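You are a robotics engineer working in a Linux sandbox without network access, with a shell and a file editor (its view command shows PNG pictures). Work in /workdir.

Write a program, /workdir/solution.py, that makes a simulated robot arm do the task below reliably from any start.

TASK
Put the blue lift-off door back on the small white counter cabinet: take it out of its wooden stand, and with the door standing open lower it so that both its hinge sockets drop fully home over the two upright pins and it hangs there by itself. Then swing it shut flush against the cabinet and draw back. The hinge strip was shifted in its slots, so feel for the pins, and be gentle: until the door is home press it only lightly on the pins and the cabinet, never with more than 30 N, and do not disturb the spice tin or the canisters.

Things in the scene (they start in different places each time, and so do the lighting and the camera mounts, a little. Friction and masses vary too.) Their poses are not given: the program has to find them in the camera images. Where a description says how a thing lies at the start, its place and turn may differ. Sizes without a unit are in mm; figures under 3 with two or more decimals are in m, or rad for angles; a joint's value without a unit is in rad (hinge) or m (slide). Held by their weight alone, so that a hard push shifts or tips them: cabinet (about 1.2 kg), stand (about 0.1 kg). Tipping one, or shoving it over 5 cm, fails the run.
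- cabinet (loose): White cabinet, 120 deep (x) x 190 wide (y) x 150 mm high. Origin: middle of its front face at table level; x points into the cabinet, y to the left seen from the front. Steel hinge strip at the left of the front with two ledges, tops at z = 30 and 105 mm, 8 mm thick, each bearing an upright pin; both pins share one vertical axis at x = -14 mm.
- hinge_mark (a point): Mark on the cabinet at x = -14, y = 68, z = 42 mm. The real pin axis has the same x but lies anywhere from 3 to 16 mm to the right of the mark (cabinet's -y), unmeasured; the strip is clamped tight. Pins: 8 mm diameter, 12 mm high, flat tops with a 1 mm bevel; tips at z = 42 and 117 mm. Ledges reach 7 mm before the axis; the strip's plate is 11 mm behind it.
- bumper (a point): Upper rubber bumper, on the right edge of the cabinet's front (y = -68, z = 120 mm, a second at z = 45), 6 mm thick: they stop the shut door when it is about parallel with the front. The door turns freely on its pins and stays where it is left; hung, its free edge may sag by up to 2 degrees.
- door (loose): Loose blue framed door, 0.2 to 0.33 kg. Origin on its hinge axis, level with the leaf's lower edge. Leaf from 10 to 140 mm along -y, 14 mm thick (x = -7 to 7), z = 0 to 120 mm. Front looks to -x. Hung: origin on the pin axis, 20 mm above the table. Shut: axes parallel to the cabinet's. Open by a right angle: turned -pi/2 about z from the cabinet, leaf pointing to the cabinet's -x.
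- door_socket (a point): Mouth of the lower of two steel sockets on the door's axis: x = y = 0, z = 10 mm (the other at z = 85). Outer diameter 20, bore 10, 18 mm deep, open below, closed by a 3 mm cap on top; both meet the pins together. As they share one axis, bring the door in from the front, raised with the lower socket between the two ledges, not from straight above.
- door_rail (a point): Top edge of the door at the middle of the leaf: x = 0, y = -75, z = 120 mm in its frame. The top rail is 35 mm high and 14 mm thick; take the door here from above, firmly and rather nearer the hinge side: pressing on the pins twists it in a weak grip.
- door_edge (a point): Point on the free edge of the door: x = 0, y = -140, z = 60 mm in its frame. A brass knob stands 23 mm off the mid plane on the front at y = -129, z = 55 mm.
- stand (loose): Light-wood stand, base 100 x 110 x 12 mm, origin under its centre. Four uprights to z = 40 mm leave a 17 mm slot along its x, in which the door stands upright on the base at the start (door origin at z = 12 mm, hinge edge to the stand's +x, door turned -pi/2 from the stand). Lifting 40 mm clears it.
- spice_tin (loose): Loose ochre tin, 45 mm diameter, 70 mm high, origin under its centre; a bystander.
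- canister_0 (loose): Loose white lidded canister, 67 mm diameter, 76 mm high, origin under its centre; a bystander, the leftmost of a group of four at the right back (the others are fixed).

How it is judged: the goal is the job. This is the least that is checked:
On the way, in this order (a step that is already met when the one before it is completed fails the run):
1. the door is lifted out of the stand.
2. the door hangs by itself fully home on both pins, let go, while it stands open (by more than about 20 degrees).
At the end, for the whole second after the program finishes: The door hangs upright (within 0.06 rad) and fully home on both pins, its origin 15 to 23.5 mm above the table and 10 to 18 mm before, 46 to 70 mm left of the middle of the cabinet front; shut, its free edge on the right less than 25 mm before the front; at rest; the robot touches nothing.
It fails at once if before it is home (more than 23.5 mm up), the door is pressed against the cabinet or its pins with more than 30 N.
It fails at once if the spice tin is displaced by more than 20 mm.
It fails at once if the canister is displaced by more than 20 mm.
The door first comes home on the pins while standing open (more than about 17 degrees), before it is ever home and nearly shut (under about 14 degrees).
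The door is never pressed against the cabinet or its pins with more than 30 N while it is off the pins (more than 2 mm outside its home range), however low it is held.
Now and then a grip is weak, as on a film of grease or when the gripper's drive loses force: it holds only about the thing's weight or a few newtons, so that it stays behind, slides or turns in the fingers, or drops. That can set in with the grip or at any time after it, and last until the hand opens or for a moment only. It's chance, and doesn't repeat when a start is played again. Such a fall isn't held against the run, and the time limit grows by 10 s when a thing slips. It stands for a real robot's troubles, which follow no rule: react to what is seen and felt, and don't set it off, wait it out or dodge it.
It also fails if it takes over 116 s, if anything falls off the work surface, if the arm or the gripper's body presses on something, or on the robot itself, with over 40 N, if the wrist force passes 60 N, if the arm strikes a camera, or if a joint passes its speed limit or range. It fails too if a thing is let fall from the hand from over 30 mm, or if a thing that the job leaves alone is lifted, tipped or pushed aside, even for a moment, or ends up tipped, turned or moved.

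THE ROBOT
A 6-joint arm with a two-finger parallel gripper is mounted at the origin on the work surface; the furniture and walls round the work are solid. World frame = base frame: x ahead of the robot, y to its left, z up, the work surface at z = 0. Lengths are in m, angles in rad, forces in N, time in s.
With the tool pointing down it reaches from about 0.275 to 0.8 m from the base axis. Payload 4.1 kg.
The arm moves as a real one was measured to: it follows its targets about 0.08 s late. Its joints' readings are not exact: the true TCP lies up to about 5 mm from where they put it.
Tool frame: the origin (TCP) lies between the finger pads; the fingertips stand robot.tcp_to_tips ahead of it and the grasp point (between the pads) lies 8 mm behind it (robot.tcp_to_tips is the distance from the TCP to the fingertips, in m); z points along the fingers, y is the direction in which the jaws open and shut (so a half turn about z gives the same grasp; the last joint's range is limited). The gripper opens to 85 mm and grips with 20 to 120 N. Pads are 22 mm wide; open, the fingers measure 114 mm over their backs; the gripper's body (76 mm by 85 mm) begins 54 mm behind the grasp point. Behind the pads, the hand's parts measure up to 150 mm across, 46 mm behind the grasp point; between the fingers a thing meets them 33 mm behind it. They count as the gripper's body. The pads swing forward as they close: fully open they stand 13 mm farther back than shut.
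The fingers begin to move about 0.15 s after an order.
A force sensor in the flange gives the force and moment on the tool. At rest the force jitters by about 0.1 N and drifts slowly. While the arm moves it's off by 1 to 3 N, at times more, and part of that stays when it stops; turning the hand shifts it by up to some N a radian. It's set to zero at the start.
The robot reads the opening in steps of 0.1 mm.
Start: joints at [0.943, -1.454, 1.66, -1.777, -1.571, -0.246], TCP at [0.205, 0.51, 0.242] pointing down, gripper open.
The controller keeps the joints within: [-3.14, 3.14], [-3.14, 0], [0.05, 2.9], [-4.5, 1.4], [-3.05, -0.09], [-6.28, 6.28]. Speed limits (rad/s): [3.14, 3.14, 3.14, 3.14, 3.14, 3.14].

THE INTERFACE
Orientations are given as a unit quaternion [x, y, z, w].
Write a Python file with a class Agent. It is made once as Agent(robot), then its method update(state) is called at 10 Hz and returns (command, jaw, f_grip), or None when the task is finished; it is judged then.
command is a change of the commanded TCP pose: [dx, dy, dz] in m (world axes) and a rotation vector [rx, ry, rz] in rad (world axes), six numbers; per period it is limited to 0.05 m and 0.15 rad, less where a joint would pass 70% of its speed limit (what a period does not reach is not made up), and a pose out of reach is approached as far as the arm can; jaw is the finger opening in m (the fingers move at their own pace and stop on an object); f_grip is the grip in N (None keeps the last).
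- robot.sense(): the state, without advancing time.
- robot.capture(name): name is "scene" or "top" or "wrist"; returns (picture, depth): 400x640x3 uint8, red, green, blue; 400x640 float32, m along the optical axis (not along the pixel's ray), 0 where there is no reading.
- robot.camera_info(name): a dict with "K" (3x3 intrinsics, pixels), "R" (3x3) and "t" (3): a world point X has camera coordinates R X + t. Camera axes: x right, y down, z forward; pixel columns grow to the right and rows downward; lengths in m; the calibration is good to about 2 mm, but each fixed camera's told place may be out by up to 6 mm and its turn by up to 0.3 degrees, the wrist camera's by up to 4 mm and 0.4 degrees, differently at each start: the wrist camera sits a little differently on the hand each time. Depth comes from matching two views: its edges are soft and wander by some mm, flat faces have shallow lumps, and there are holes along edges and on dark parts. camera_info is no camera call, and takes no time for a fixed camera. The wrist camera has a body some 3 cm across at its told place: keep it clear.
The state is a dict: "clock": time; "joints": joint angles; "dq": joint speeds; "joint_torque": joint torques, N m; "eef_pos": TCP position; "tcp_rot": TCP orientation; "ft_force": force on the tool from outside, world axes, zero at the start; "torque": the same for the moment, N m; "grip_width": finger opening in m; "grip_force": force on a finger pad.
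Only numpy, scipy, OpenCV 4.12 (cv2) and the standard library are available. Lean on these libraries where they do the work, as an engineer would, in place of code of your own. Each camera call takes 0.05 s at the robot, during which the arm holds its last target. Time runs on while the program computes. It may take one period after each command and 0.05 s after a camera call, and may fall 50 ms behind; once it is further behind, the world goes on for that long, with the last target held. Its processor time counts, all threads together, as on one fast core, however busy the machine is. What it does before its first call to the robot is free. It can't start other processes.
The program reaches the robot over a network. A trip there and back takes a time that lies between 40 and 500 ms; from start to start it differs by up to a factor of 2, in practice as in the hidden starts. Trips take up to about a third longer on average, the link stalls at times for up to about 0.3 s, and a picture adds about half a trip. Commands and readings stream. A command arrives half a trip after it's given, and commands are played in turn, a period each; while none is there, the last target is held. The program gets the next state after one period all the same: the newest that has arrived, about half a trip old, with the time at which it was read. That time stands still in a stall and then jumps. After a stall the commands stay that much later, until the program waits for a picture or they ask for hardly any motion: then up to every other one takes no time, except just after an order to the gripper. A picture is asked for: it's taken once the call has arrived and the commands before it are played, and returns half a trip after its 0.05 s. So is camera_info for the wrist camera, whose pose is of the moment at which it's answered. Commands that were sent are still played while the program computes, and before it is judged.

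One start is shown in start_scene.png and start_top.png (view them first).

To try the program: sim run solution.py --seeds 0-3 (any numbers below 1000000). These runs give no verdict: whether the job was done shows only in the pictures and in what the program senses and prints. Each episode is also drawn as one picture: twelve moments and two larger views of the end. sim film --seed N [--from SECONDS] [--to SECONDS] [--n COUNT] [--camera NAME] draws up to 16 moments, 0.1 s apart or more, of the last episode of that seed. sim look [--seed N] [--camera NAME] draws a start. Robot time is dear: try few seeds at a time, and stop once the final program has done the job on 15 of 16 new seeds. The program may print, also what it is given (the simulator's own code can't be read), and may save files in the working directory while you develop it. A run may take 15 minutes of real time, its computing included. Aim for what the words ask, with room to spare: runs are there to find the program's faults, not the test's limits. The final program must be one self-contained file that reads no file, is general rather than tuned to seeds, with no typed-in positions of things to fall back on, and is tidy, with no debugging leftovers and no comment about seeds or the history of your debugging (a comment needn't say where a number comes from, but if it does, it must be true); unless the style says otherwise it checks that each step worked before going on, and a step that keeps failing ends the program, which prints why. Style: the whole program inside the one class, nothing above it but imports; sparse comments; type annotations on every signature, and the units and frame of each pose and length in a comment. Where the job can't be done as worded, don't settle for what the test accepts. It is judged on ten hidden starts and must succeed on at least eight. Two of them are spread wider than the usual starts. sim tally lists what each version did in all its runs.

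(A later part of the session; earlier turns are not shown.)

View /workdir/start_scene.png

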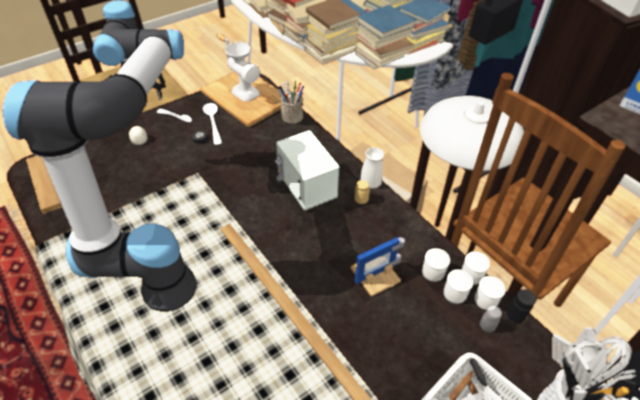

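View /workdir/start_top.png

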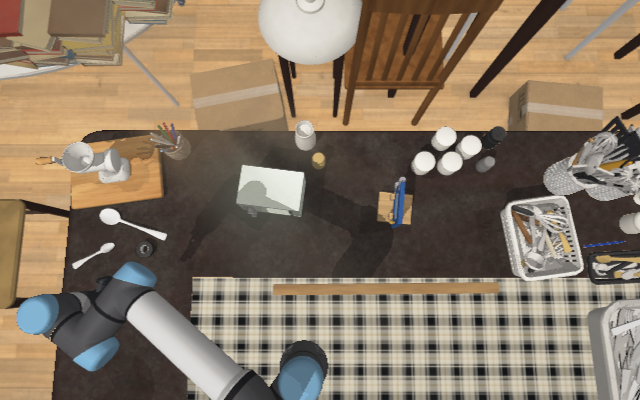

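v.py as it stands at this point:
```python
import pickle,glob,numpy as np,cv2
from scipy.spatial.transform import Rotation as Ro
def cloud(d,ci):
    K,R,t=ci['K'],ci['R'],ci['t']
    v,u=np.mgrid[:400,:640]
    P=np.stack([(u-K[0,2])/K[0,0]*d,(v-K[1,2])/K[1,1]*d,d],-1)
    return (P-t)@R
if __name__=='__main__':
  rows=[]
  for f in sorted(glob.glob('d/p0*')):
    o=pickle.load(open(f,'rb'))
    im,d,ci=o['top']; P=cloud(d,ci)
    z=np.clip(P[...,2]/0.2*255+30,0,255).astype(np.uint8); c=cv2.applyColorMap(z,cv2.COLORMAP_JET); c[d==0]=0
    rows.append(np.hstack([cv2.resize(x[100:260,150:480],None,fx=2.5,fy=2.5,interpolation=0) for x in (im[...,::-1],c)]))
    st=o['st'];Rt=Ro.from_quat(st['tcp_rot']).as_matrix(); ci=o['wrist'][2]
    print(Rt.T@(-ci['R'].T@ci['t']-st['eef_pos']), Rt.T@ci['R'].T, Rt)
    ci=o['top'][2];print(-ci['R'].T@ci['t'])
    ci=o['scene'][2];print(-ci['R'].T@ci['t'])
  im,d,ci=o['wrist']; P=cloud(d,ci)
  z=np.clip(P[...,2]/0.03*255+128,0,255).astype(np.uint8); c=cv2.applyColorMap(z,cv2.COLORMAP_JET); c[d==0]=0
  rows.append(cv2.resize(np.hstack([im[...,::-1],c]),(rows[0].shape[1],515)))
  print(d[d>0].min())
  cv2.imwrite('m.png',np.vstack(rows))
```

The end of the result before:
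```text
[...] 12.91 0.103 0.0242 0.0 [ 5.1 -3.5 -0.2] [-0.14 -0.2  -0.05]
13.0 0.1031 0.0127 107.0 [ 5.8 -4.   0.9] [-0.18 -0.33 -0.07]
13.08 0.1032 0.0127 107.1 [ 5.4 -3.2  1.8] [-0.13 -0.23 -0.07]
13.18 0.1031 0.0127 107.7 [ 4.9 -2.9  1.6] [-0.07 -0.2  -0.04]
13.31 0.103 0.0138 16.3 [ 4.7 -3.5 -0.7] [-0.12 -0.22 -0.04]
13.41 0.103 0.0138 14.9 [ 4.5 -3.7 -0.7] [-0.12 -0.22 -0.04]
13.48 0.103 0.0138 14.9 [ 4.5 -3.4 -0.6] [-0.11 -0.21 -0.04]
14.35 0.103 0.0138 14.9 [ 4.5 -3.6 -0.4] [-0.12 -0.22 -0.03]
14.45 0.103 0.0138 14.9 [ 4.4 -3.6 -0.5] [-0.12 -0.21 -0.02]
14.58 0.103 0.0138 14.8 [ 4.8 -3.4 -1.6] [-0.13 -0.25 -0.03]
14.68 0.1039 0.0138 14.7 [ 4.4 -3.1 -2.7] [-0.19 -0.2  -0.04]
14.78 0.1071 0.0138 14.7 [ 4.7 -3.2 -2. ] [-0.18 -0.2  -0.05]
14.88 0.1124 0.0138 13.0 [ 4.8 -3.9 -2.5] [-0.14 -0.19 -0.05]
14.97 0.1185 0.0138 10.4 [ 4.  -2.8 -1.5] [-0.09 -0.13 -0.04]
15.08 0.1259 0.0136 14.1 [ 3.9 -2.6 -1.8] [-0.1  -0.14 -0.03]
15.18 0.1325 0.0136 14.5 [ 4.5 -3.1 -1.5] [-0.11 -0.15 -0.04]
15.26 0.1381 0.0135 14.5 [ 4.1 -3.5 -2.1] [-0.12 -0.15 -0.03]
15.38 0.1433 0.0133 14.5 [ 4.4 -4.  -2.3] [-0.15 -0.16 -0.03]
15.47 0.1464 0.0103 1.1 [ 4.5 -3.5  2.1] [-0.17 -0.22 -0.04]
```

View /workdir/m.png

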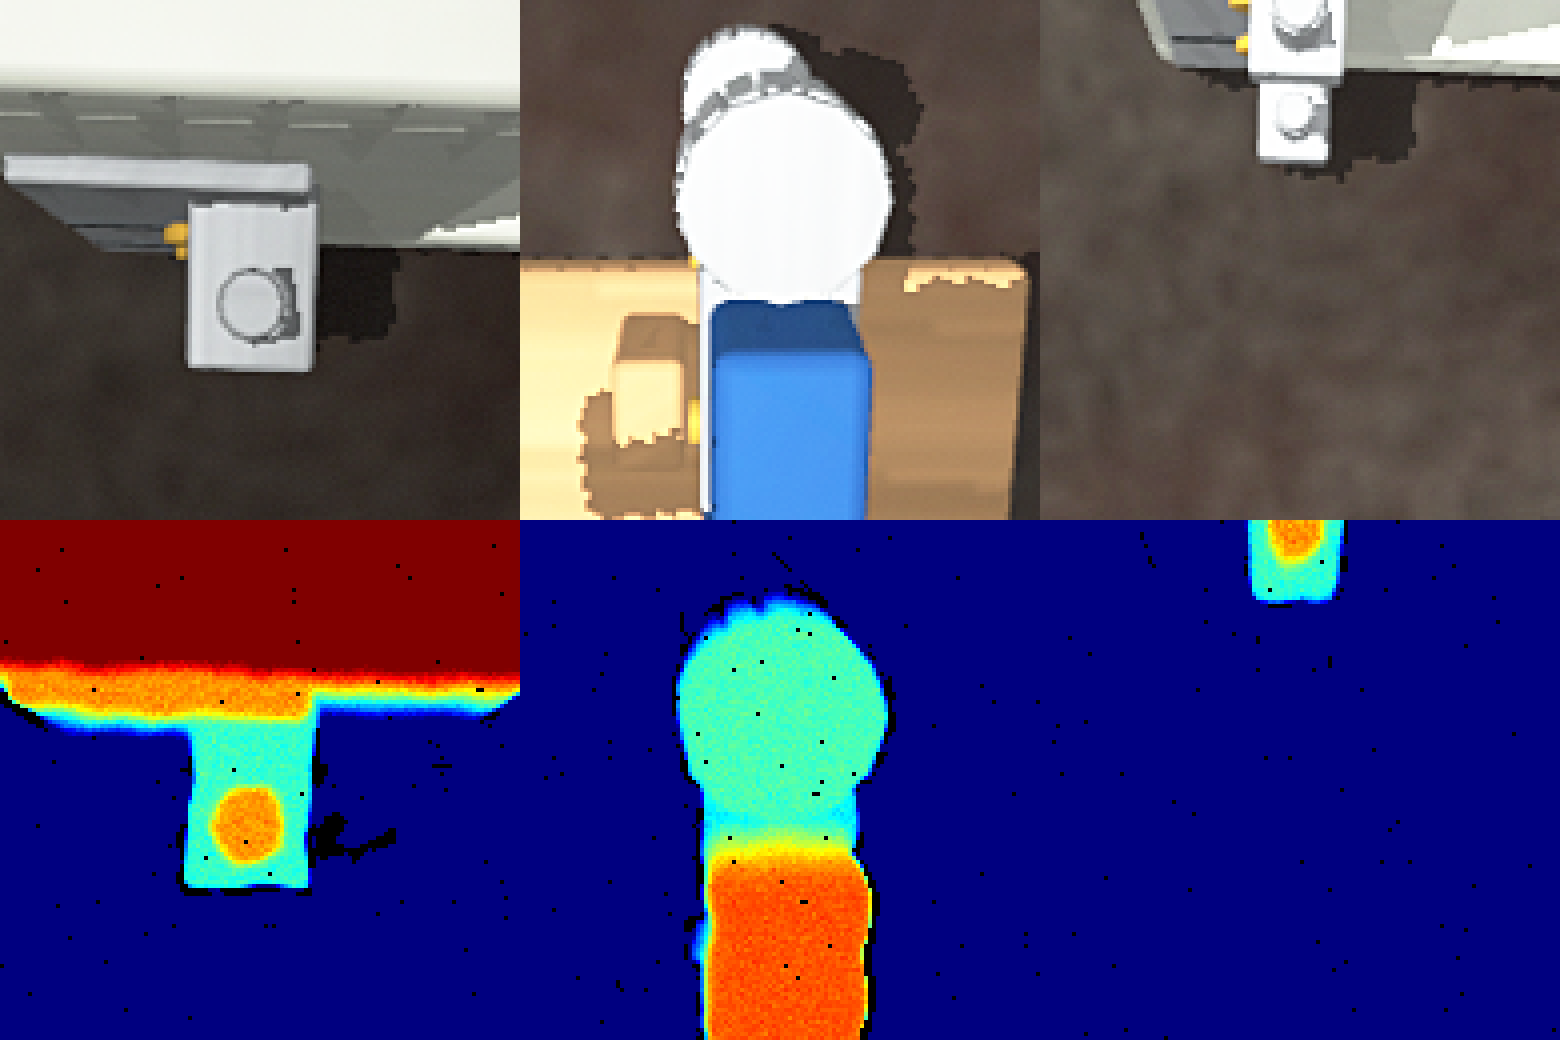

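```bash
cd /workdir; cat > v2.py <<'E'
from v import *
o=pickle.load(open(sorted(glob.glob('d/p1*'))[-1],'rb'))
os_=[pickle.load(open(f,'rb')) for f in sorted(glob.glob('d/p0*'))]
L=[(*q['wrist'],q['st']) for q in os_]+[o[k] for k in ['w0','cab','door2','h30']]
rows=[]
for im,d,ci,st in L:
    P=(cloud(d,ci)-st['eef_pos'])@Ro.from_quat(st['tcp_rot']).as_matrix()*1000
    q=P[(d>0)&(P[...,2]>-60)&(P[...,2]<18)&(abs(P[...,0])<30)]
    a=np.zeros((270,800,3),np.uint8)
    for x,y,z in q:
        cv2.circle(a,(int(270+y*3),int(190+z*3)),0,(255,255,255)); cv2.circle(a,(int(680+x*3),int(190+z*3)),0,(255,255,0))
    cv2.line(a,(0,190),(800,190),(0,0,255));cv2.line(a,(270,0),(270,270),(0,0,255));cv2.line(a,(680,0),(680,270),(0,0,255))
    rows.append(a)
    t=q[(q[:,2]>-25)&(q[:,2]<-8)]
    for sgn in (-1,1):
        f=t[t[:,1]*sgn>0]; g=q[(q[:,1]*sgn>0)]
        print(sgn,'y',np.percentile(f[:,1],[10,25,50,75,90]).round(1),'x',np.percentile(f[:,0],[50,75,90]).round(1),'z',np.percentile(g[:,2],[99,99.8]).round(1))
    Pw=cloud(d,ci); m=(d>0)&(abs(Pw[...,2])<.012); A=np.c_[Pw[m][:,:2]-st['eef_pos'][:2],np.ones(m.sum())]
    print('  plane',np.linalg.lstsq(A,Pw[m][:,2],rcond=None)[0].round(4))
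cv2.imwrite('m.png',np.vstack([np.hstack(rows[i:i+2]) for i in range(0,6,2)]))
im,d,ci=o['top'][:3];P=cloud(d,ci)
for y in (0,):
  m=(d>0)&(abs(P[...,1]-y)<.05)
  for x in np.arange(.2,.36,.01): print(round(x,2),np.median(P[m&(abs(P[...,0]-x)<.005)][:,2]).round(4),end='; ')
E
python3 v2.py
```

View /workdir/m.png

```text
-1 y [-55.8 -49.7 -44.9 -44.  -43.8] x [5.  8.8 9.4] z [-4.7 10.8]
1 y [41.1 41.3 41.8 45.8 52.4] x [5.  8.9 9.5] z [-5.3  5.4]
  plane [-0.002  -0.0004  0.0047]
-1 y [-51.1 -45.4 -41.  -40.3 -40.1] x [4.5 8.3 8.7] z [-6.7 11.9]
1 y [45.3 45.5 45.9 49.4 55.9] x [3.9 8.1 8.8] z [-5.9  8.4]
  plane [-0.0056  0.0013  0.0043]
-1 y [-51.7 -45.7 -41.  -40.1 -39.9] x [4.5 8.1 8.7] z [-5.5  8.4]
1 y [45.3 45.5 45.8 49.3 56.2] x [3.9 8.1 8.7] z [-4.3 12.5]
  plane [-0.0056  0.0013  0.0043]
-1 y [-51.7 -46.  -41.  -40.  -39.7] x [4.4 8.  8.6] z [-5.   6.7]
1 y [45.2 45.4 45.7 49.1 56. ] x [3.7 7.9 8.6] z [-4.7  6.4]
  plane [-0.0011  0.0097  0.0041]
-1 y [-32.1 -29.5 -24.4 -20.5 -19.8] x [5.  8.3 8.6] z [ 2.3 13.2]
1 y [25.1 25.4 27.2 33.5 37.3] x [4.8 8.1 8.6] z [ 2.5 14.4]
  plane [0.0003 0.0026 0.0041]
-1 y [-10.4  -8.7  -5.3  -2.4  -1. ] x [5.1 8.4 8.8] z [-0.1  9.4]
1 y [ 1.5  4.2  7.6 12.3 14.9] x [8.2 8.7 9. ] z [1.5 9.7]
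  plane [0.0036 0.0102 0.0041]
0.2 0.0135; 0.21 0.0139; 0.22 0.019; 0.23 0.0243; 0.24 0.0237; 0.25 0.0202; 0.26 0.0115; 0.27 0.0095; 0.28 0.0046; 0.29 0.0054; 0.3 0.0066; 0.31 0.0058; 0.32 0.0053; 0.33 0.0041; 0.34 0.006; 0.35 0.0065;
```

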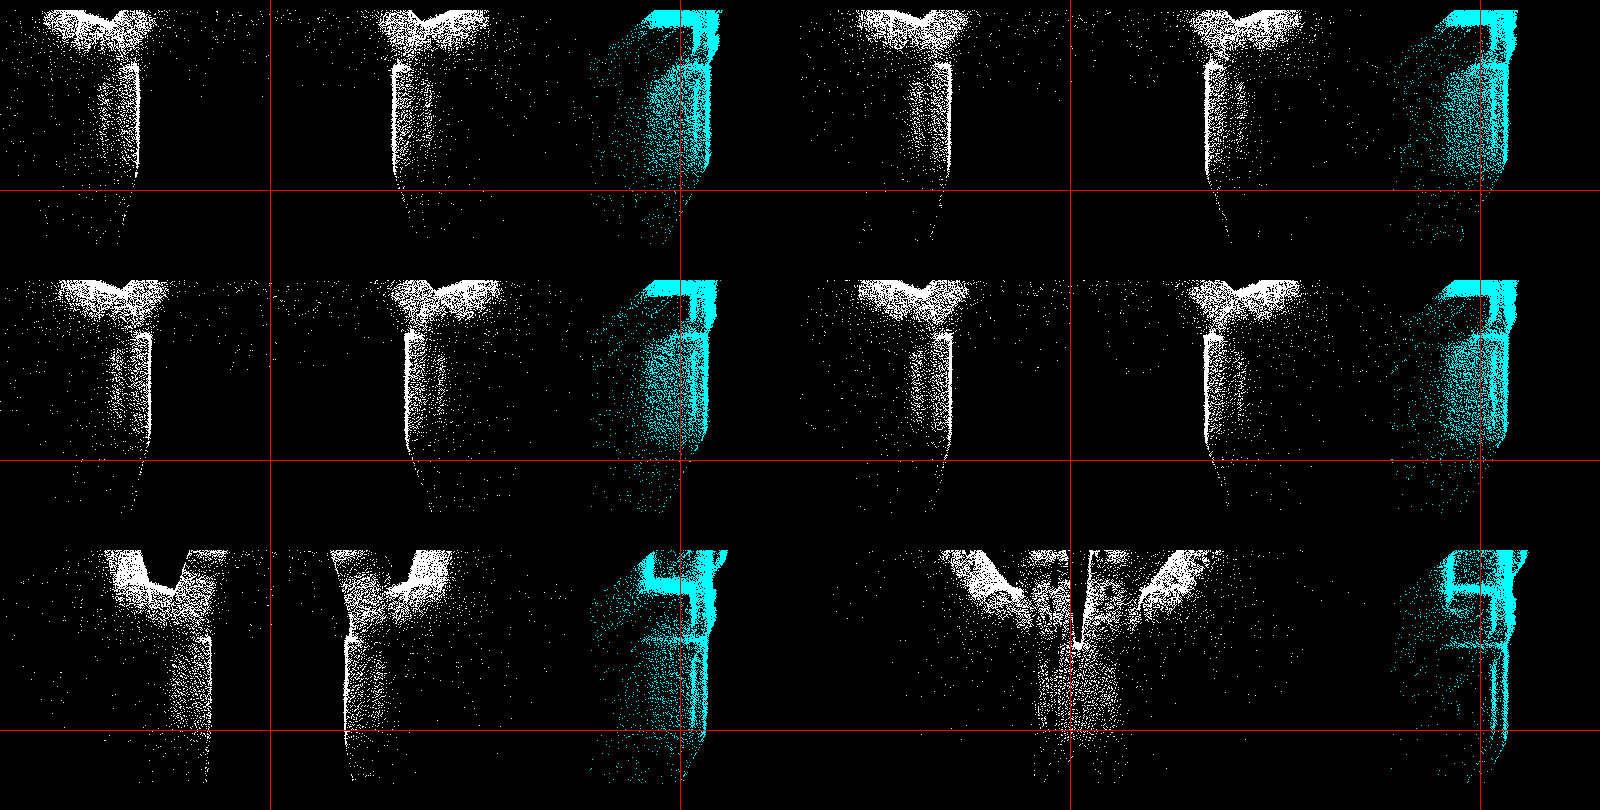

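```bash
cd /workdir; cat > solution.py <<'E'
from collections.abc import Generator
from typing import Any, NamedTuple

import cv2
import numpy as np
from scipy import ndimage, stats
from scipy.spatial.transform import Rotation


class Agent:
    """Hangs the lift-off door on the cabinet's pins and swings it shut.

    Units: m, rad, N, s. Poses are in the world frame unless marked otherwise.
    Hand frame: origin at the TCP, x towards the wrist camera, z up the fingers.
    Each step is a generator that yields one command per period.
    """

    # Door, m: heights above its lower edge, lengths from the hinge axis along the leaf.
    DOOR_TOP = 0.120
    CAP_TOP = 0.106
    CAP_RADIUS = 0.010
    LEAF_START = 0.010
    LEAF_END = 0.140
    THICKNESS = 0.014
    GRIP_ALONG = 0.062
    PUSH_ALONG = 0.100
    # Cabinet, m, in its own frame.
    CABINET_SIZE = (0.120, 0.190, 0.150)
    PIN_X = -0.014
    PIN_MID_Y = 0.0585
    PIN_TOP = 0.117
    PIN_LENGTH = 0.012
    LEDGE_REACH = 0.007
    LEDGE_HALF_WIDTH = 0.007
    # Height of the upper socket's cap above the upper pin's tip, m.
    CAP_HOME = 0.009
    CAP_TOUCH = 0.021
    CAP_HOVER = 0.026
    # Distance of the door's axis before the pins, m.
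    STAGING = 0.065
    STANDOFF = 0.023
    # Heights above the table, m.
    STAND_TOP = 0.040
    LOOK_HEIGHT = 0.21
    # Gripper, m and N.
    PAD_HALF_WIDTH = 0.011
    OPEN_SETBACK = 0.013
    GRIP_DEPTH = 0.044
    JAW_LOOSE = 0.020
    JAW_CLEAR = 0.040
    GRIP_FORCE = 110.0
    # Height map: cell size, corner and extent in world x, y, m.
    CELL = 0.005
    MAP_CORNER = np.array([0.1, -0.9])
    MAP_SIZE = np.array([0.9, 1.8])
    # Places to feel for the pins, m, along the cabinet's x and y from where they are seen.
    SEARCH = 0.001 * np.array([(0, 0), (0, 2), (0, -2), (-2, 0), (-1.5, 3), (-1.5, -3), (1, 0)])
    UP = np.array([0.0, 0.0, 1.0])
    FLIP = Rotation.from_euler("x", np.pi)
    PERIOD = 0.1
    TRIES = 6

    class Failure(Exception):
        """The job cannot go on."""

    class View(NamedTuple):
        rgb: np.ndarray
        points: np.ndarray  # per pixel, world, m; NaN without a reading
        K: np.ndarray
        R: np.ndarray  # camera = R world + t
        t: np.ndarray  # m

    class Door(NamedTuple):
        cap: np.ndarray  # middle of the upper socket's top, world, m
        yaw: float  # heading from the free edge to the hinge, world, rad
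        pitch: float  # rise of the leaf towards the hinge, rad

    def __init__(self, robot: Any) -> None:
        self.robot = robot
        self.state: dict[str, Any] = {}
        self.job = self.run()
        self.jaw = 0.085  # m
        self.pos = np.zeros(3)  # commanded hand pose, world, m
        self.rot = Rotation.identity()
        self.cam_K = np.eye(3)
        self.cam_pos = np.zeros(3)  # wrist camera in the hand frame, m
        self.cam_rot = np.eye(3)
        self.heights = np.zeros((self.MAP_SIZE / self.CELL).round().astype(int), np.float32)  # m
        self.pin = np.zeros(3)  # tip of the upper pin, world, m
        self.cabinet_yaw = 0.0  # world, rad
        self.door = self.Door(np.zeros(3), 0.0, 0.0)  # as last seen
        self.held_cap = np.zeros(3)  # hand frame, m
        self.held_pitch = 0.0  # of the door in the hand, rad
        self.pitch_bias = 0.0  # what the wrist camera reads for a level door, rad

    def update(self, state: dict[str, Any]) -> tuple[np.ndarray, float, float] | None:
        self.state = state
        try:
            command = next(self.job, None)
        except self.Failure as reason:
            print(f"Stopped: {reason}")
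            return None
        return None if command is None else (command, self.jaw, self.GRIP_FORCE)

    # The job

    def run(self) -> Generator[np.ndarray, None, None]:
        self.pos, self.rot = self.hand_pose(self.state)
        self.survey()
        self.calibrate_wrist()
        over_hinge = self.pin - 0.065 * self.heading(self.cabinet_yaw)
        yield from self.move(self.at_height(over_hinge, self.LOOK_HEIGHT), self.upright(self.cabinet_yaw))
        self.find_pin((yield from self.look()))
        for _ in range(self.TRIES):
            if (yield from self.pick()) and (yield from self.carry()) and (yield from self.hang()):
                break
        else:
            raise self.Failure("the door could not be hung")
        yield from self.shut()
        print("The door hangs on its pins and is shut.")

    def pick(self) -> Generator[np.ndarray, None, bool]:
        """Takes the standing door by its top rail and lifts it. False: it is let go again."""
        self.jaw = self.JAW_CLEAR
        yield from self.move(self.at_height(self.pos, self.LOOK_HEIGHT), self.rot)
        yield from self.move(self.at_height(self.grip_place(), self.LOOK_HEIGHT), self.upright(self.door.yaw))
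        self.find_door((yield from self.look()), either_way=True)
        grip, rot = self.grip_place(), self.upright(self.door.yaw)
        yield from self.move(grip + (self.GRIP_DEPTH + 0.012) * self.UP, rot)
        yield from self.move(grip, rot, speed=0.1)
        for _ in range(3):
            yield from self.set_jaw(0.0)
            view = yield from self.look()
            if self.grip_is_firm():
                break
            print("The grip is weak: taking hold again.")
            yield from self.set_jaw(self.JAW_CLEAR)
        else:
            return False
        self.find_door(view)
        if not self.held_cap.any():
            self.pitch_bias = self.door.pitch
            self.door = self.door._replace(pitch=0.0)
        self.note_hold()

        in_stand = self.floor_under(self.door.cap[None], np.array([self.door.yaw]))[0] > 0
        lift = 0.043 if in_stand else 0.018
        yield from self.move(*self.hand_for(self.door.cap + lift * self.UP, self.door.yaw), speed=0.1)
        return (yield from self.keep_or_set_down())

    def carry(self) -> Generator[np.ndarray, None, bool]:
        """Brings the door before the hinge strip. False: it slipped and was set down."""
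        caps, yaws, floors = self.plan_carry()
        for cap, yaw, floor in zip(caps, yaws, floors):
            if floor == 0 and not self.grip_is_firm():
                break
            yield self.step_to(*self.hand_for(cap, yaw))
        else:
            return (yield from self.keep_or_set_down())
        yield from self.set_down()
        return False

    def hang(self) -> Generator[np.ndarray, None, bool]:
        """Lowers the open door over the pins and lets go. False: it was set down instead."""
        yield from self.move(*self.hand_at_pin(self.STANDOFF, self.CAP_HOVER), speed=0.08)
        view = yield from self.look()
        self.find_pin(view)
        if self.check_hold(view):
            self.sharpen_pin(view)
            yield from self.move(*self.hand_at_pin(0.004, self.CAP_HOVER), speed=0.04)
            yield from self.feel_for_pins()
            self.find_door((yield from self.look()))
            if self.is_home():
                return (yield from self.let_go())
        return (yield from self.take_back())

    def feel_for_pins(self) -> Generator[np.ndarray, None, None]:
        """Lowers the door under force watch, shifting it wherever it catches."""
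        cabinet = self.upright(self.cabinet_yaw)
        home, rot = self.hand_at_pin(0.0, self.CAP_HOME)
        for offset in self.SEARCH:
            aim = home + cabinet.apply([*offset, 0.0])
            yield from self.move(aim + (self.CAP_TOUCH + 0.0025 - self.CAP_HOME) * self.UP, rot, speed=0.015)
            for _ in range(4):
                force = yield from self.press(self.at_height(self.pos, home[2] - 0.002), 4.0, 0.001)
                left = self.pos[2] - home[2]
                if force is None or left < 0.0015:
                    return
                side = self.at_height(force, 0.0)
                on_tips = left > self.PIN_LENGTH - 0.002
                if on_tips and np.linalg.norm(side) < 0.3 * force[2]:
                    break
                # A bevel or a bore pushes the socket towards the pin's axis.
                yield from self.move(self.pos + 0.0005 * (side / np.linalg.norm(side) + self.UP), rot)
            if not on_tips or not self.check_hold((yield from self.look())):
                return
            yield from self.move(self.pos + 0.002 * self.UP, rot)

    def let_go(self) -> Generator[np.ndarray, None, bool]:
        yield from self.set_jaw(self.JAW_CLEAR)
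        yield from self.move(self.pos + (self.GRIP_DEPTH + 0.02) * self.UP, self.rot, speed=0.12)
        self.find_door((yield from self.look()))
        if not self.is_home():
            raise self.Failure("the door did not stay home on its pins when let go")
        return True

    def take_back(self) -> Generator[np.ndarray, None, bool]:
        """Lifts the door off the hinge and sets it down. True if it came home instead."""
        print("The door is not home: taking it back from the hinge.")
        for _ in range(3):
            if self.is_home():
                return (yield from self.let_go())
            near = np.linalg.norm((self.door.cap - self.pin)[:2]) < self.STANDOFF - 0.005
            rise = self.pin[2] + self.CAP_HOVER - self.door.cap[2]
            if not near or rise < 0.002:
                break
            start, cap_z = self.pos, self.door.cap[2]
            yield from self.press(start + rise * self.UP, 12.0, 0.004)
            self.find_door((yield from self.look()))
            if self.door.cap[2] - cap_z < rise / 2:
                # The door rests on something, so the fingers can open without dropping it.
                yield from self.set_jaw(self.JAW_LOOSE)
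                self.find_door((yield from self.look()))
                yield from self.press(self.at_height(self.pos, self.grip_place()[2]), 6.0, 0.006)
                yield from self.set_jaw(0.0)
                self.find_door((yield from self.look()))
        else:
            raise self.Failure("the door is stuck at the hinge")
        inward = self.heading(self.cabinet_yaw)
        back = self.STAGING - (self.pin - self.door.cap) @ inward
        yield from self.move(self.pos - back * inward, self.rot, speed=0.06)
        yield from self.set_down()
        return False

    def keep_or_set_down(self) -> Generator[np.ndarray, None, bool]:
        if self.check_hold((yield from self.look())) and self.grip_is_firm():
            return True
        yield from self.set_down()
        return False

    def set_down(self) -> Generator[np.ndarray, None, None]:
        """Stands the door level on what lies under it and opens the hand."""
        print("Setting the door down for a new grip.")
        view = yield from self.look()
        self.find_door(view)
        self.note_hold()
        if self.state["grip_width"] > self.THICKNESS / 2:
            stand_z = self.floor_seen(view) + self.CAP_TOP
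            if abs(self.door.pitch) > 0.03:
                level = self.at_height(self.door.cap, max(self.door.cap[2], stand_z + 0.004))
                yield from self.move(*self.hand_for(level, self.door.yaw), speed=0.05)
            drop = (self.pos + self.rot.apply(self.held_cap))[2] - stand_z - 0.001
            if drop > 0.001:
                yield from self.press(self.pos - drop * self.UP, 5.0, 0.004)
        yield from self.set_jaw(self.JAW_LOOSE)
        yield from self.set_jaw(self.JAW_CLEAR)

    def shut(self) -> Generator[np.ndarray, None, None]:
        """Pushes the door's front round with the side of the closed fingers."""
        rot = self.upright(self.cabinet_yaw)
        inward = self.heading(self.cabinet_yaw)
        self.jaw = 0.0
        for _ in range(3):
            start = self.opening() + 0.22
            high = self.pusher_place(start) + 0.04 * self.UP
            yield from self.move(high, rot)
            yield from self.move(self.pusher_place(start), rot, speed=0.1)
            stop = 0.07
            for share in self.ease((start - stop) / 0.45):
                yield self.step_to(self.pusher_place(start + (stop - start) * share), rot)
            yield from self.press(self.pusher_place(0.0) + 0.004 * inward, 2.5, 0.0015)
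            yield from self.move(self.pos - 0.012 * inward, rot, speed=0.05)
            yield from self.move(self.pos + 0.06 * self.UP, rot)
            self.find_door((yield from self.look()))
            if abs(self.door.cap[2] - self.pin[2] - self.CAP_HOME) > 0.005:
                raise self.Failure("the door is no longer home on its pins")
            if self.opening() < 0.035:
                yield from self.move(self.pos - 0.06 * inward + 0.04 * self.UP, rot)
                yield from self.arrive()
                return
        raise self.Failure("the door does not stay shut")

    # Geometry

    @staticmethod
    def heading(yaw: float) -> np.ndarray:
        return np.array([np.cos(yaw), np.sin(yaw), 0.0])

    @staticmethod
    def upright(yaw: float) -> Rotation:
        return Rotation.from_euler("z", yaw)

    @staticmethod
    def wrap(angle: float) -> float:
        return (angle + np.pi) % (2 * np.pi) - np.pi

    @staticmethod
    def at_height(point: np.ndarray, z: float) -> np.ndarray:
        return np.array([point[0], point[1], z])

    def hand_pose(self, state: dict[str, Any]) -> tuple[np.ndarray, Rotation]:
        return np.array(state["eef_pos"]), Rotation.from_quat(state["tcp_rot"]) * self.FLIP

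    def grip_place(self) -> np.ndarray:
        """TCP position for gripping the top rail, world, m."""
        door = Rotation.from_euler("ZY", [self.door.yaw, -self.door.pitch])
        rail = self.door.cap + door.apply([-self.GRIP_ALONG, 0.0, self.DOOR_TOP - self.CAP_TOP])
        return rail - (self.GRIP_DEPTH - self.robot.tcp_to_tips) * self.UP

    def hand_for(self, cap: np.ndarray, yaw: float) -> tuple[np.ndarray, Rotation]:
        """Hand pose that holds the door level with its cap at the given place (world, m)."""
        rot = Rotation.from_euler("ZY", [yaw, self.held_pitch])
        return cap - rot.apply(self.held_cap), rot

    def hand_at_pin(self, before: float, above: float) -> tuple[np.ndarray, Rotation]:
        """Hand pose for the open door with its cap before and above the pin's tip, m."""
        cap = self.pin - before * self.heading(self.cabinet_yaw) + above * self.UP
        return self.hand_for(cap, self.cabinet_yaw)

    def opening(self) -> float:
        """Angle by which the door stands open, rad."""
        return self.wrap(self.cabinet_yaw + np.pi / 2 - self.door.yaw)

    def pusher_place(self, opening: float) -> np.ndarray:
        """TCP position (world, m) at which the closed fingers touch the door's front."""
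        fingers = self.PAD_HALF_WIDTH * abs(np.cos(opening)) + 0.008 * abs(np.sin(opening))
        door = self.upright(self.cabinet_yaw + np.pi / 2 - opening)
        rail_z = self.CAP_HOME + self.DOOR_TOP - self.CAP_TOP - 0.018 + self.robot.tcp_to_tips
        return self.pin + door.apply([-self.PUSH_ALONG, self.THICKNESS / 2 + fingers, rail_z])

    def is_home(self) -> bool:
        offset = self.door.cap - self.pin
        return bool(np.linalg.norm(offset[:2]) < 0.006 and abs(offset[2] - self.CAP_HOME) < 0.002
                    and abs(self.door.pitch) < 0.06)

    def grip_is_firm(self) -> bool:
        return bool(self.state["grip_force"] > self.GRIP_FORCE / 2
                    and abs(self.state["grip_width"] - self.THICKNESS) < 0.004)

    def note_hold(self) -> None:
        pos, rot = self.hand_pose(self.state)
        self.held_cap = rot.inv().apply(self.door.cap - pos)
        self.held_pitch = self.door.pitch + rot.as_euler("ZYX")[1]

    def check_hold(self, view: View) -> bool:
        """Measures the door in the hand anew. False if it has moved in the fingers."""
        cap, pitch = self.held_cap, self.held_pitch
        self.find_door(view)
        self.note_hold()
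        turn = abs(self.held_pitch - pitch)
        if turn < 0.005:
            self.held_pitch = pitch
        if turn > 0.025 or np.linalg.norm(self.held_cap - cap) > 0.002:
            print("The door has slipped in the fingers.")
            return False
        return True

    # Carrying path

    def floor_under(self, caps: np.ndarray, yaws: np.ndarray) -> np.ndarray:
        """Height (m) that the door's lower edge must clear at each pose (world, m, rad)."""
        along = np.arange(-self.LEAF_END, self.CAP_RADIUS + 0.001, 0.01)
        spots = [(a, 0.0, 0.0) for a in along]
        spots += [(a - self.GRIP_ALONG, b, 0.07) for a in (-0.01, 0.01) for b in (-0.025, 0.025)]
        spots += [(a - self.GRIP_ALONG, b, 0.12) for a in (-0.03, 0.0, 0.03) for b in (-0.055, 0.055)]
        x, y, above_edge = np.array(spots).T
        cos, sin = np.cos(yaws)[:, None], np.sin(yaws)[:, None]
        cells = [(caps[:, :1] + cos * x - sin * y - self.MAP_CORNER[0]) / self.CELL,
                 (caps[:, 1:2] + sin * x + cos * y - self.MAP_CORNER[1]) / self.CELL]
        heights = ndimage.map_coordinates(self.heights, cells, order=0, mode="nearest")
        return (heights - above_edge).max(axis=1)

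    def plan_carry(self) -> tuple[np.ndarray, np.ndarray, np.ndarray]:
        """Cap places (world, m), yaws (rad) and floor heights (m), one per period.

        The path goes round things and stays low, so that a sliding door stays between the fingers.
        """
        table = self.pin[2] - self.PIN_TOP
        outward, inward = self.heading(self.door.yaw), self.heading(self.cabinet_yaw)
        start, end = self.door.cap, self.pin - self.STAGING * inward
        turn = self.wrap(self.cabinet_yaw - self.door.yaw)
        t = np.linspace(0.0, 1.0, 120)
        bezier = np.column_stack([(1 - t) ** 3, 3 * t * (1 - t) ** 2, 3 * t ** 2 * (1 - t), t ** 3])
        yaws = self.door.yaw + turn * t * t * (3 - 2 * t)
        options = []
        for leave in np.arange(0.0, 0.31, 0.05):
            for come in np.arange(0.0, 0.21, 0.05):
                caps = bezier @ np.array([start, start - leave * outward, end - come * inward, end])
                grips = caps[:, :2] - self.GRIP_ALONG * np.column_stack([np.cos(yaws), np.sin(yaws)])
                floors = self.floor_under(caps, yaws)
                strides = np.linalg.norm(np.diff(caps[:, :2], axis=0, prepend=caps[:1, :2]), axis=1)
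                too_near = np.linalg.norm(grips, axis=1) < 0.29
                cost = strides @ (1 + 50 * floors + 50 * (floors > self.STAND_TOP + 0.001) + 200 * too_near)
                options.append((cost, caps, floors, np.cumsum(strides)))
        _, caps, floors, run = min(options, key=lambda option: option[0])
        edge = np.where(floors > 0, floors + 0.012, 0.016)
        edge[0] = max(edge[0], start[2] - table - self.CAP_TOP)
        ramped = (edge - 0.8 * np.abs(run[:, None] - run)).max(axis=1)
        caps = np.column_stack([caps[:, :2], table + self.CAP_TOP + ramped])
        caps, yaws, floors = np.vstack([start, caps]), np.r_[yaws[0], yaws], np.r_[floors[0], floors]
        strides = np.linalg.norm(np.diff(caps, axis=0), axis=1) + 0.1 * np.abs(np.diff(yaws)) + 1e-6
        run = np.r_[0.0, np.cumsum(strides)]
        marks = run[-1] * self.ease(run[-1] / 0.15)
        timed = np.column_stack([np.interp(marks, run, column) for column in (*caps.T, yaws, floors)])
        return timed[:, :3], timed[:, 3], timed[:, 4]

    # Motion

    def ease(self, duration: float) -> np.ndarray:
        """Share of the way at each period, for a smooth start and stop."""
        t = np.linspace(0.0, 1.0, int(duration / self.PERIOD) + 4)[1:]
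        return t * t * (3 - 2 * t)

    def step_to(self, pos: np.ndarray, rot: Rotation) -> np.ndarray:
        command = np.r_[pos - self.pos, (rot * self.rot.inv()).as_rotvec()]
        self.pos, self.rot = pos, rot
        return command

    def wait(self, periods: int) -> Generator[np.ndarray, None, None]:
        for _ in range(periods):
            yield np.zeros(6)

    def move(self, pos: np.ndarray, rot: Rotation, speed: float = 0.2) -> Generator[np.ndarray, None, None]:
        """Straight move of the hand to a pose (world, m) at a mean speed in m/s."""
        pos0, rot0 = self.pos, self.rot
        turn = (rot * rot0.inv()).as_rotvec()
        duration = max(np.linalg.norm(pos - pos0) / speed, np.linalg.norm(turn) / 0.7)
        if duration > 1e-4:
            for share in self.ease(duration):
                yield self.step_to(pos0 + share * (pos - pos0), Rotation.from_rotvec(share * turn) * rot0)

    def arrive(self) -> Generator[np.ndarray, None, None]:
        """Waits until the readings show the hand at its target."""
        for _ in range(15):
            if np.linalg.norm(self.state["eef_pos"] - self.pos) < 0.0002:
                break
            yield from self.wait(1)
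        yield from self.wait(1)

    def press(self, goal: np.ndarray, limit: float, lead: float) -> Generator[np.ndarray, None, np.ndarray | None]:
        """Creeps to the goal (world, m) until it is resisted by limit N; returns that force, if any.

        The target never runs more than lead m before the last reading, however late that is.
        """
        yield from self.arrive()
        rest = np.array(self.state["ft_force"])
        way = (goal - self.pos) / max(np.linalg.norm(goal - self.pos), 1e-9)
        deadline = self.state["clock"] + 4.0 + np.linalg.norm(goal - self.pos) / lead
        while self.state["clock"] < deadline:
            force, reached = self.state["ft_force"] - rest, np.array(self.state["eef_pos"])
            if -force @ way > limit or np.linalg.norm(force) > 2.5 * limit:
                yield self.step_to(self.pos - max((self.pos - reached) @ way, 0.0) * way, self.rot)
                return force
            if (goal - reached) @ way < 0.0002:
                break
            stride = min(lead / 3, (goal - self.pos) @ way, lead - (self.pos - reached) @ way)
            yield self.step_to(self.pos + max(stride, 0.0) * way, self.rot)
        return None

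    def set_jaw(self, width: float) -> Generator[np.ndarray, None, None]:
        """Orders a finger opening (m) and waits until it is reached or the fingers bear on the door."""
        self.jaw = width
        for _ in range(20):
            yield from self.wait(1)
            opening = self.state["grip_width"]
            if abs(opening - width) < 0.002 or (width == 0 and self.state["grip_force"] > 5.0):
                break

    # Perception

    def unproject(self, rgb: np.ndarray, depth: np.ndarray, K: np.ndarray, R: np.ndarray, t: np.ndarray) -> View:
        rows, cols = np.indices(depth.shape, np.float32)
        z = np.where(depth > 0, depth, np.nan)
        seen = np.dstack([(cols - K[0, 2]) / K[0, 0] * z, (rows - K[1, 2]) / K[1, 1] * z, z])
        return self.View(rgb, ((seen.reshape(-1, 3) - t) @ R).reshape(seen.shape), K, R, t)

    def look(self) -> Generator[np.ndarray, None, View]:
        yield from self.wait(2)
        rgb, depth = self.robot.capture("wrist")
        self.state = self.robot.sense()
        pos, rot = self.hand_pose(self.state)
        R = (rot.as_matrix() @ self.cam_rot).T
        return self.unproject(rgb, depth, self.cam_K, R, -R @ (pos + rot.apply(self.cam_pos)))

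    @staticmethod
    def blue(rgb: np.ndarray) -> np.ndarray:
        return cv2.inRange(cv2.cvtColor(rgb, cv2.COLOR_RGB2HSV), (92, 80, 25), (125, 255, 255)) > 0

    @staticmethod
    def blobs(mask: np.ndarray, least: int) -> list[np.ndarray]:
        """Masks of the connected parts with at least so many pixels, largest first."""
        labels, _ = ndimage.label(mask, np.ones((3, 3)))
        sizes = np.bincount(labels.ravel())[1:]
        return [labels == index + 1 for index in np.argsort(-sizes) if sizes[index] >= least]

    def find_slab(self, view: View, mask: np.ndarray, width: float, length: float) -> tuple[np.ndarray, float] | None:
        """Middle (world, m) and heading (rad) of the long side of a rectangle of the given size, m."""
        fits = []
        for blob in self.blobs(mask, 40):
            middle, sides, angle = cv2.minAreaRect((1000 * view.points[blob][:, :2]).astype(np.float32))
            misfit = np.abs(np.sort(sides) / 1000 - [width, length]).max()
            yaw = np.radians(angle) + (np.pi / 2 if sides[1] > sides[0] else 0.0)
            fits.append((misfit, np.array([*middle, 0.0]) / 1000, yaw))
        fits = [fit for fit in fits if fit[0] < 0.035]
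        return min(fits, key=lambda fit: fit[0])[1:] if fits else None

    def survey(self) -> None:
        """Rough places of the cabinet and the door, and a height map, from a fixed camera."""
        depth, width, height = self.CABINET_SIZE
        for name in ("top", "top", "scene"):
            info = self.robot.camera_info(name)
            view = self.unproject(*self.robot.capture(name), info["K"], info["R"], info["t"])
            x, y, z = view.points.transpose(2, 0, 1)
            in_reach = (x > 0.15) & (np.hypot(x, y) < 0.9)
            z = z - np.median(z[in_reach & (np.abs(z) < 0.02)])
            cabinet = self.find_slab(view, in_reach & (np.abs(z - height) < 0.012), depth, width)
            rail = in_reach & (np.abs(z - self.DOOR_TOP) < 0.025) & self.blue(view.rgb)
            door = self.find_slab(view, rail, self.THICKNESS, self.LEAF_END - self.LEAF_START)
            if cabinet and door:
                break
        else:
            raise self.Failure("the cabinet or the door is not to be seen")

        middle, yaw = cabinet
        self.cabinet_yaw = self.away_from_base(middle, yaw + np.pi / 2)
        self.pin = middle + self.upright(self.cabinet_yaw).apply([self.PIN_X - depth / 2, self.PIN_MID_Y, self.PIN_TOP])
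        middle, yaw = door
        yaw = self.away_from_base(middle, yaw)
        cap = middle + (self.LEAF_START + self.LEAF_END) / 2 * self.heading(yaw)
        self.door = self.Door(self.at_height(cap, self.CAP_TOP), yaw, 0.0)

        # The door itself counts as its stand; what is higher than the hand's path is the arm.
        solid = in_reach & (z > 0.011) & (z < self.LOOK_HEIGHT)
        points, z = view.points[solid], z[solid]
        local = np.abs(self.upright(yaw).inv().apply(points - middle))
        is_door = (local[:, 0] < 0.1) & (local[:, 1] < 0.035)
        z[is_door] = np.minimum(z[is_door], self.STAND_TOP)
        cells = ((points[:, :2] - self.MAP_CORNER) / self.CELL).round().astype(int)
        np.maximum.at(self.heights, tuple(np.minimum(cells, np.array(self.heights.shape) - 1).T), z)
        self.heights[ndimage.binary_opening(self.heights > 0, np.ones((2, 2))) == 0] *= 0
        self.heights = cv2.dilate(self.heights, cv2.getStructuringElement(cv2.MORPH_ELLIPSE, (11, 11)))

    def away_from_base(self, point: np.ndarray, yaw: float) -> float:
        return self.wrap(yaw if self.heading(yaw) @ point > 0 else yaw + np.pi)

    def calibrate_wrist(self) -> None:
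        """Camera pose on the hand, with its place corrected by the sight of the open finger pads."""
        info = self.robot.camera_info("wrist")
        self.cam_K = info["K"]
        self.cam_rot = self.rot.as_matrix().T @ info["R"].T
        self.cam_pos = self.rot.inv().apply(-info["R"].T @ info["t"] - self.pos)
        R = self.cam_rot.T
        points = self.unproject(*self.robot.capture("wrist"), self.cam_K, R, -R @ self.cam_pos).points
        tip_z = self.OPEN_SETBACK - self.robot.tcp_to_tips
        x, y, z = points[(np.abs(points - [0.0, 0.0, tip_z]) < [0.02, 0.06, 0.028]).all(axis=2)].T
        pad = z > tip_z + 0.01
        if min((pad & (y > 0)).sum(), (pad & (y < 0)).sum()) < 50:
            raise self.Failure("the wrist camera does not see the fingers")
        side_x = np.percentile(x[pad], 90)
        middle_y = (np.percentile(y[pad & (y > 0)], 15) + np.percentile(y[pad & (y < 0)], 85)) / 2
        end_z = np.percentile(z[x > side_x - 0.001], 1)
        self.cam_pos -= np.clip([side_x - self.PAD_HALF_WIDTH, middle_y, end_z - tip_z], -0.005, 0.005)

    def find_pin(self, view: View) -> None:
        """Cabinet heading from the front edge of its top, and the upper pin's tip, by depth."""
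        frame = self.upright(self.cabinet_yaw)
        points = view.points[np.linalg.norm(view.points - self.pin, axis=2) < 0.15]
        x, y, z = frame.inv().apply(points - self.pin).T
        rise = self.CABINET_SIZE[2] - self.PIN_TOP
        top = (np.abs(z - rise) < 0.012) & (np.abs(x) < 0.07) & (y > -0.12) & (y < 0.01)
        if top.sum() < 500:
            raise self.Failure("the cabinet is not where it was seen")
        top_z = np.median(z[top])
        top &= np.abs(z - top_z) < 0.003
        strips = np.floor(y[top] / 0.004).astype(int)
        index = np.unique(strips)
        slope, front, *_ = stats.siegelslopes(ndimage.minimum(x[top], strips - index[0], index - index[0]),
                                              (index + 0.5) * 0.004)
        tip = (np.abs(x - front - slope * y - self.PIN_X) < 0.006) & (np.abs(y) < 0.035)
        tip &= np.abs(z - top_z + rise) < 0.003
        if tip.sum() < 20:
            raise self.Failure("the hinge pin is not to be seen")
        tip &= np.abs(y - np.median(y[tip])) < 0.006
        self.pin = self.pin + frame.apply([x[tip].mean(), y[tip].mean(), np.percentile(z[tip], 65)])
        self.cabinet_yaw -= np.arctan(slope)

    def sharpen_pin(self, view: View) -> None:
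        """Refines the pin's place by the outline of its ledge, which is sharper than depth."""
        span = np.linspace(-0.005, 0.005, 12)
        outline = [(-self.LEDGE_REACH, s, -1, 0) for s in span]
        outline += [(s, side * self.LEDGE_HALF_WIDTH, 0, side) for s in span for side in (-1, 1)]
        ledge = self.pin - self.PIN_LENGTH * self.UP
        self.pin = self.pin + self.fit_outline(view, ledge, self.upright(self.cabinet_yaw), np.array(outline), 0.0015)

    def fit_outline(self, view: View, origin: np.ndarray, frame: Rotation, outline: np.ndarray, reach: float) -> np.ndarray:
        """Shift (world, m, within reach) that lays an outline on a bright part's edges.

        outline rows: x, y (m, in the frame at origin) and the outward normal.
        """
        steps = np.linspace(-reach, reach, 41)
        shifts = np.array(np.meshgrid(steps, steps)).reshape(2, -1).T
        axes = frame.as_matrix()[:, :2].T
        red = view.rgb[..., 0].astype(np.float32)
        sides = []
        for side in (-0.0004, 0.0004):
            places = origin + (shifts[:, None] + outline[:, :2] + side * outline[:, 2:]) @ axes
            pixels = (places @ view.R.T + view.t) @ view.K.T
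            sides.append(cv2.remap(red, (pixels[..., :2] / pixels[..., 2:]).astype(np.float32), None, cv2.INTER_LINEAR))
        score = np.maximum(sides[0] - sides[1], 0.0).mean(axis=1)
        return shifts[score >= 0.95 * score.max()].mean(axis=0) @ axes

    def find_door(self, view: View, either_way: bool = False) -> None:
        """Door pose from its top edge and socket. either_way: the hinge may be at the other end."""
        hand, _ = self.hand_pose(self.state)
        blue = self.blue(view.rgb)
        near = np.linalg.norm(view.points - hand, axis=2) < 0.25
        parts = self.blobs(blue & near, 300)
        if not parts:
            raise self.Failure("the door is lost from sight")
        leaf = view.points[parts[0]]
        top = np.ones(len(leaf), bool)
        for _ in range(2):
            middle = leaf[top].mean(axis=0)
            way = np.linalg.eigh(np.cov(leaf[top, :2].T))[1][:, 1]
            way *= 1 if way @ self.heading(self.door.yaw)[:2] > -0.7 else -1
            if way @ (self.door.cap - middle)[:2] < 0:
                way = -way
            along = (leaf - middle)[:, :2] @ way
            strips = ((along - along.min()) / 0.004).astype(int)
            index = np.unique(strips)
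            slope, level, *_ = stats.siegelslopes(ndimage.maximum(leaf[:, 2], strips, index),
                                                  along.min() + (index + 0.5) * 0.004)
            top = np.abs(leaf[:, 2] - level - slope * along + 0.0005) < 0.0015
        slope, level = np.polyfit(along[top], leaf[top, 2], 1)
        rail = self.at_height(middle, level)
        steel = view.points[near & ~blue]
        ends = []
        for sign in (1, -1) if either_way else (1,):
            yaw, pitch = np.arctan2(sign * way[1], sign * way[0]), np.arctan(sign * slope)
            frame = Rotation.from_euler("ZY", [yaw, -pitch])
            x, y, _ = frame.inv().apply(leaf[top] - rail).T
            cap = rail + frame.apply([np.percentile(x, 99.7) + self.LEAF_START, 0.0, self.CAP_TOP - self.DOOR_TOP])
            x, y, z = frame.inv().apply(steel - cap).T
            on_cap = z[(np.hypot(x, y) < 0.007) & (np.abs(z) < 0.003)]
            ends.append((on_cap, cap, frame, yaw, pitch))
        on_cap, cap, frame, yaw, pitch = max(ends, key=lambda end: len(end[0]))
        if cap[2] - self.pin[2] + self.PIN_TOP < self.CAP_TOP / 2:
            raise self.Failure("the door has fallen flat and cannot be picked up")
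        if len(on_cap) > 30:
            cap = cap + frame.apply([0.0, 0.0, np.median(on_cap)])
            angles = np.linspace(-2.1, 2.1, 36)
            normals = np.column_stack([np.cos(angles), np.sin(angles)])
            cap = cap + self.fit_outline(view, cap, frame, np.hstack([self.CAP_RADIUS * normals, normals]), 0.003)
        self.door = self.Door(cap, yaw, pitch - self.pitch_bias)

    def floor_seen(self, view: View) -> float:
        """Height (world, m) of the surface beside the door's lower edge."""
        table = self.pin[2] - self.PIN_TOP
        points = view.points[view.points[..., 2] < table + 0.025]
        x, y, z = self.upright(self.door.yaw).inv().apply(points - self.at_height(self.door.cap, 0.0)).T
        beside = z[(x < -0.03) & (x > -0.11) & (np.abs(y) < 0.045)]
        return float(np.median(beside)) if len(beside) > 100 else table
E
cat > dbg.py <<'E'


import pickle, time, os
Base = Agent
class Agent(Base):
    def __init__(s, robot):
        super().__init__(robot); s.L=[]; s.V=[]; s.tag='%d'%(time.time()*1000%1e8)
    def pr(s,*a): print('%5.1f'%s.state['clock'],*a)
    def update(s, st):
        try: r=super().update(st)
        except Exception:
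            import traceback; print(traceback.format_exc()); r=None
        s.L.append((st,s.pos.copy(),s.jaw))
        if r is None:
            print('tag',s.tag); pickle.dump(dict(L=s.L,V=s.V,H=s.heights),open('d/r_%s.pkl'%s.tag,'wb'))
        return r
    def look(s):
        v=yield from super().look()
        s.V.append(dict(rgb=v.rgb,z=((v.points@v.R.T+v.t)[...,2]).astype(np.float32),K=v.K,R=v.R,t=v.t,st=s.state,pin=s.pin.copy(),cy=s.cabinet_yaw,door=tuple(s.door)))
        return v
    def calibrate_wrist(s):
        super().calibrate_wrist(); s.pr('cam',(s.cam_pos*1000).round(1),'pin',(s.pin*1000).round(0),round(s.cabinet_yaw,3),'door',(s.door.cap*1000).round(0),round(s.door.yaw,3))
    def find_pin(s,v):
        super().find_pin(v); s.pr('pin',(s.pin*1000).round(1),round(s.cabinet_yaw,3))
    def sharpen_pin(s,v):
        p=s.pin.copy(); super().sharpen_pin(v); s.pr('sharpen',((s.pin-p)*1000).round(2))
    def find_door(s,v,either_way=False):
        super().find_door(v,either_way); p,r=s.hand_pose(s.state)
        s.pr('door#%d'%(len(s.V)-1),'rel pin',(s.upright(s.cabinet_yaw).inv().apply(s.door.cap-s.pin)*1000).round(1),'open %.3f pitch %.4f'%(s.opening(),s.door.pitch),'hand',(r.inv().apply(s.door.cap-p)*1000).round(1),'g %.0f %.1f'%(s.state['grip_force'],s.state['grip_width']*1000))
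    def plan_carry(s):
        c,y,f=super().plan_carry(); s.pr('carry n',len(c),'maxfloor %.3f'%f.max(),'high',int((f>0).sum()),'end %.3f'%f[-1]); return c,y,f
    def press(s,goal,limit,lead):
        n=len(s.L); p0=s.pos.copy(); f=yield from super().press(goal,limit,lead)
        s.pr('press %.1f of %.1f'%(np.linalg.norm(s.pos-p0)*1000,np.linalg.norm(goal-p0)*1000),None if f is None else s.upright(s.cabinet_yaw).inv().apply(f).round(1)); return f
E
cat > go.sh <<'E'
cat solution.py dbg.py $2 > dev.py; sim run dev.py --seeds $1
E
sh go.sh 0
```

```text
seed 0: stopped at 98.32 s: the arm or the gripper's body pressed on something with over 40 N (98.32 s, 0.49 s of it while the program computed)
  peaks (forces smoothed over 0.04 s; joint_speed as a share of its limit): {'wrist_N': 39.9, 'joint_speed': 0.36}
  printed:
      0.0 cam [ 84.1   7.8 126.9] pin [617. 250. 117.] -0.206 door [ 572. -113.  106.] 0.296
      4.2 pin [619.5 259.4 117.1] -0.239
      7.0 door#1 rel pin [  40.4 -373.3    0.7] open 1.052 pitch 0.0092 hand [ 60.4   1.1 -92.2] g 0 40.0
      9.8 door#2 rel pin [  40.8 -373.2    0.7] open 1.063 pitch -0.0193 hand [62.5  0.1 19.4] g 107 12.7
     11.2 door#3 rel pin [  40.6 -373.1   43.5] open 1.060 pitch 0.0237 hand [62.5  0.1 19.4] g 107 12.7
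     11.2 carry n 33 maxfloor 0.040 high 8 end 0.000
     15.3 door#4 rel pin [-166.5  -31.7  -32.5] open -2.247 pitch -0.6684 hand [-38.  -31.5 -20.3] g 107 12.7
    The door has slipped in the fingers.
    Setting the door down for a new grip.
     16.0 door#5 rel pin [-154.3  -11.4   -6.2] open -1.838 pitch -0.2350 hand [-26.5 -11.3   6.2] g 107 12.7
     21.7 press 4.6 of 4.6 None
     25.3 door#6 rel pin [-109.7   -8.8  -11.6] open 1.313 pitch 0.0263 hand [  13.3    9.2 -104.5] g 0 40.0
     32.4 door#7 rel pin [-109.6   -8.7  -10.9] open 1.312 pitch 0.0306 hand [62.4  0.1 21.2] g 107 12.7
     33.6 door#8 rel pin [-109.2   -8.6    6.7] open 1.309 pitch -0.0038 hand [62.8  0.1 21. ] g 107 12.7
     33.6 carry n 7 maxfloor 0.000 high 0 end 0.000
     35.0 door#9 rel pin [-101.1    6.9   13.1] open 1.229 pitch 0.4484 hand [26.6  7.  28.1] g 107 12.7
    The door has slipped in the fingers.
    Setting the door down for a new grip.
     35.6 door#10 rel pin [-112.2   16.1   15.2] open 0.715 pitch 0.4426 hand [15.5 16.2 29.9] g 107 12.7
     39.9 press 13.1 of 27.0 [-0.1  0.6  5.8]
     43.6 door#11 rel pin [-201.8 -115.1  -12.2] open -2.442 pitch 0.0113 hand [ -95.8  -18.4 -105.1] g 0 40.0
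     50.5 door#12 rel pin [-199.2 -110.7  -12.5] open -2.445 pitch 0.0334 hand [57.2 -1.  19.3] g 107 12.7
     51.8 door#13 rel pin [-201.9 -115.6    5.1] open -2.429 pitch -0.0205 hand [62.6  0.2 19.2] g 107 12.7
    The door has slipped in the fingers.
    Setting the door down for a new grip.
     52.5 door#14 rel pin [-166.8  -78.1   17.2] open -2.817 pitch 0.5790 hand [10.9  3.  29.6] g 107 12.7
     57.3 press 13.1 of 28.1 [-2.  -0.8  7.1]
     61.1 door#15 rel pin [-168.1  -66.8  -12.3] open -2.803 pitch 0.0109 hand [  49.3   -4.8 -105.2] g 0 40.0
     63.9 door#16 rel pin [-151.3  -30.8   -3.7] open -3.034 pitch 0.4928 hand [22.7  3.8 28.2] g 108 12.7
     65.6 door#17 rel pin [-151.   -41.3   35.6] open 3.098 pitch 0.3045 hand [21.5  5.3 52. ] g 107 12.7
    The door has slipped in the fingers.
    Setting the door down for a new grip.
     66.3 door#18 rel pin [-150.4  -31.4   31.2] open 3.078 pitch 0.2622 hand [15.   4.9 43.4] g 107 12.7
     71.7 press 21.8 of 41.0 [-1.3 -1.5  7.8]
     75.7 door#19 rel pin [-157.7   11.8  -11.9] open 3.061 pitch 0.0141 hand [  19.9   -4.6 -104.8] g 0 40.0
     78.6 door#20 rel pin [-190.    59.7  -15.7] open -2.024 pitch -0.3103 hand [ 12.  -28.3  15.9] g 107 12.7
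     81.3 door#21 rel pin [-142.5   52.    -3. ] open 1.114 pitch -0.2623 hand [-26.5  -0.1  21.3] g 109 12.7
    The door has slipped in the fingers.
    Setting the door down for a new grip.
     82.0 door#22 rel pin [-142.3   52.    -2.8] open 1.115 pitch -0.2586 hand [-26.7  -0.   21.4] g 109 12.7
     88.9 press 0.7 of 9.1 [-1.9 -1.6 10. ]
     92.8 door#23 rel pin [-109.    12.9  -10.7] open -2.065 pitch 0.0209 hand [  62.7   -9.7 -103.5] g 0 40.0
seed 0 drawn, picture: /workdir/pics/film_4_0.png
1 run
```

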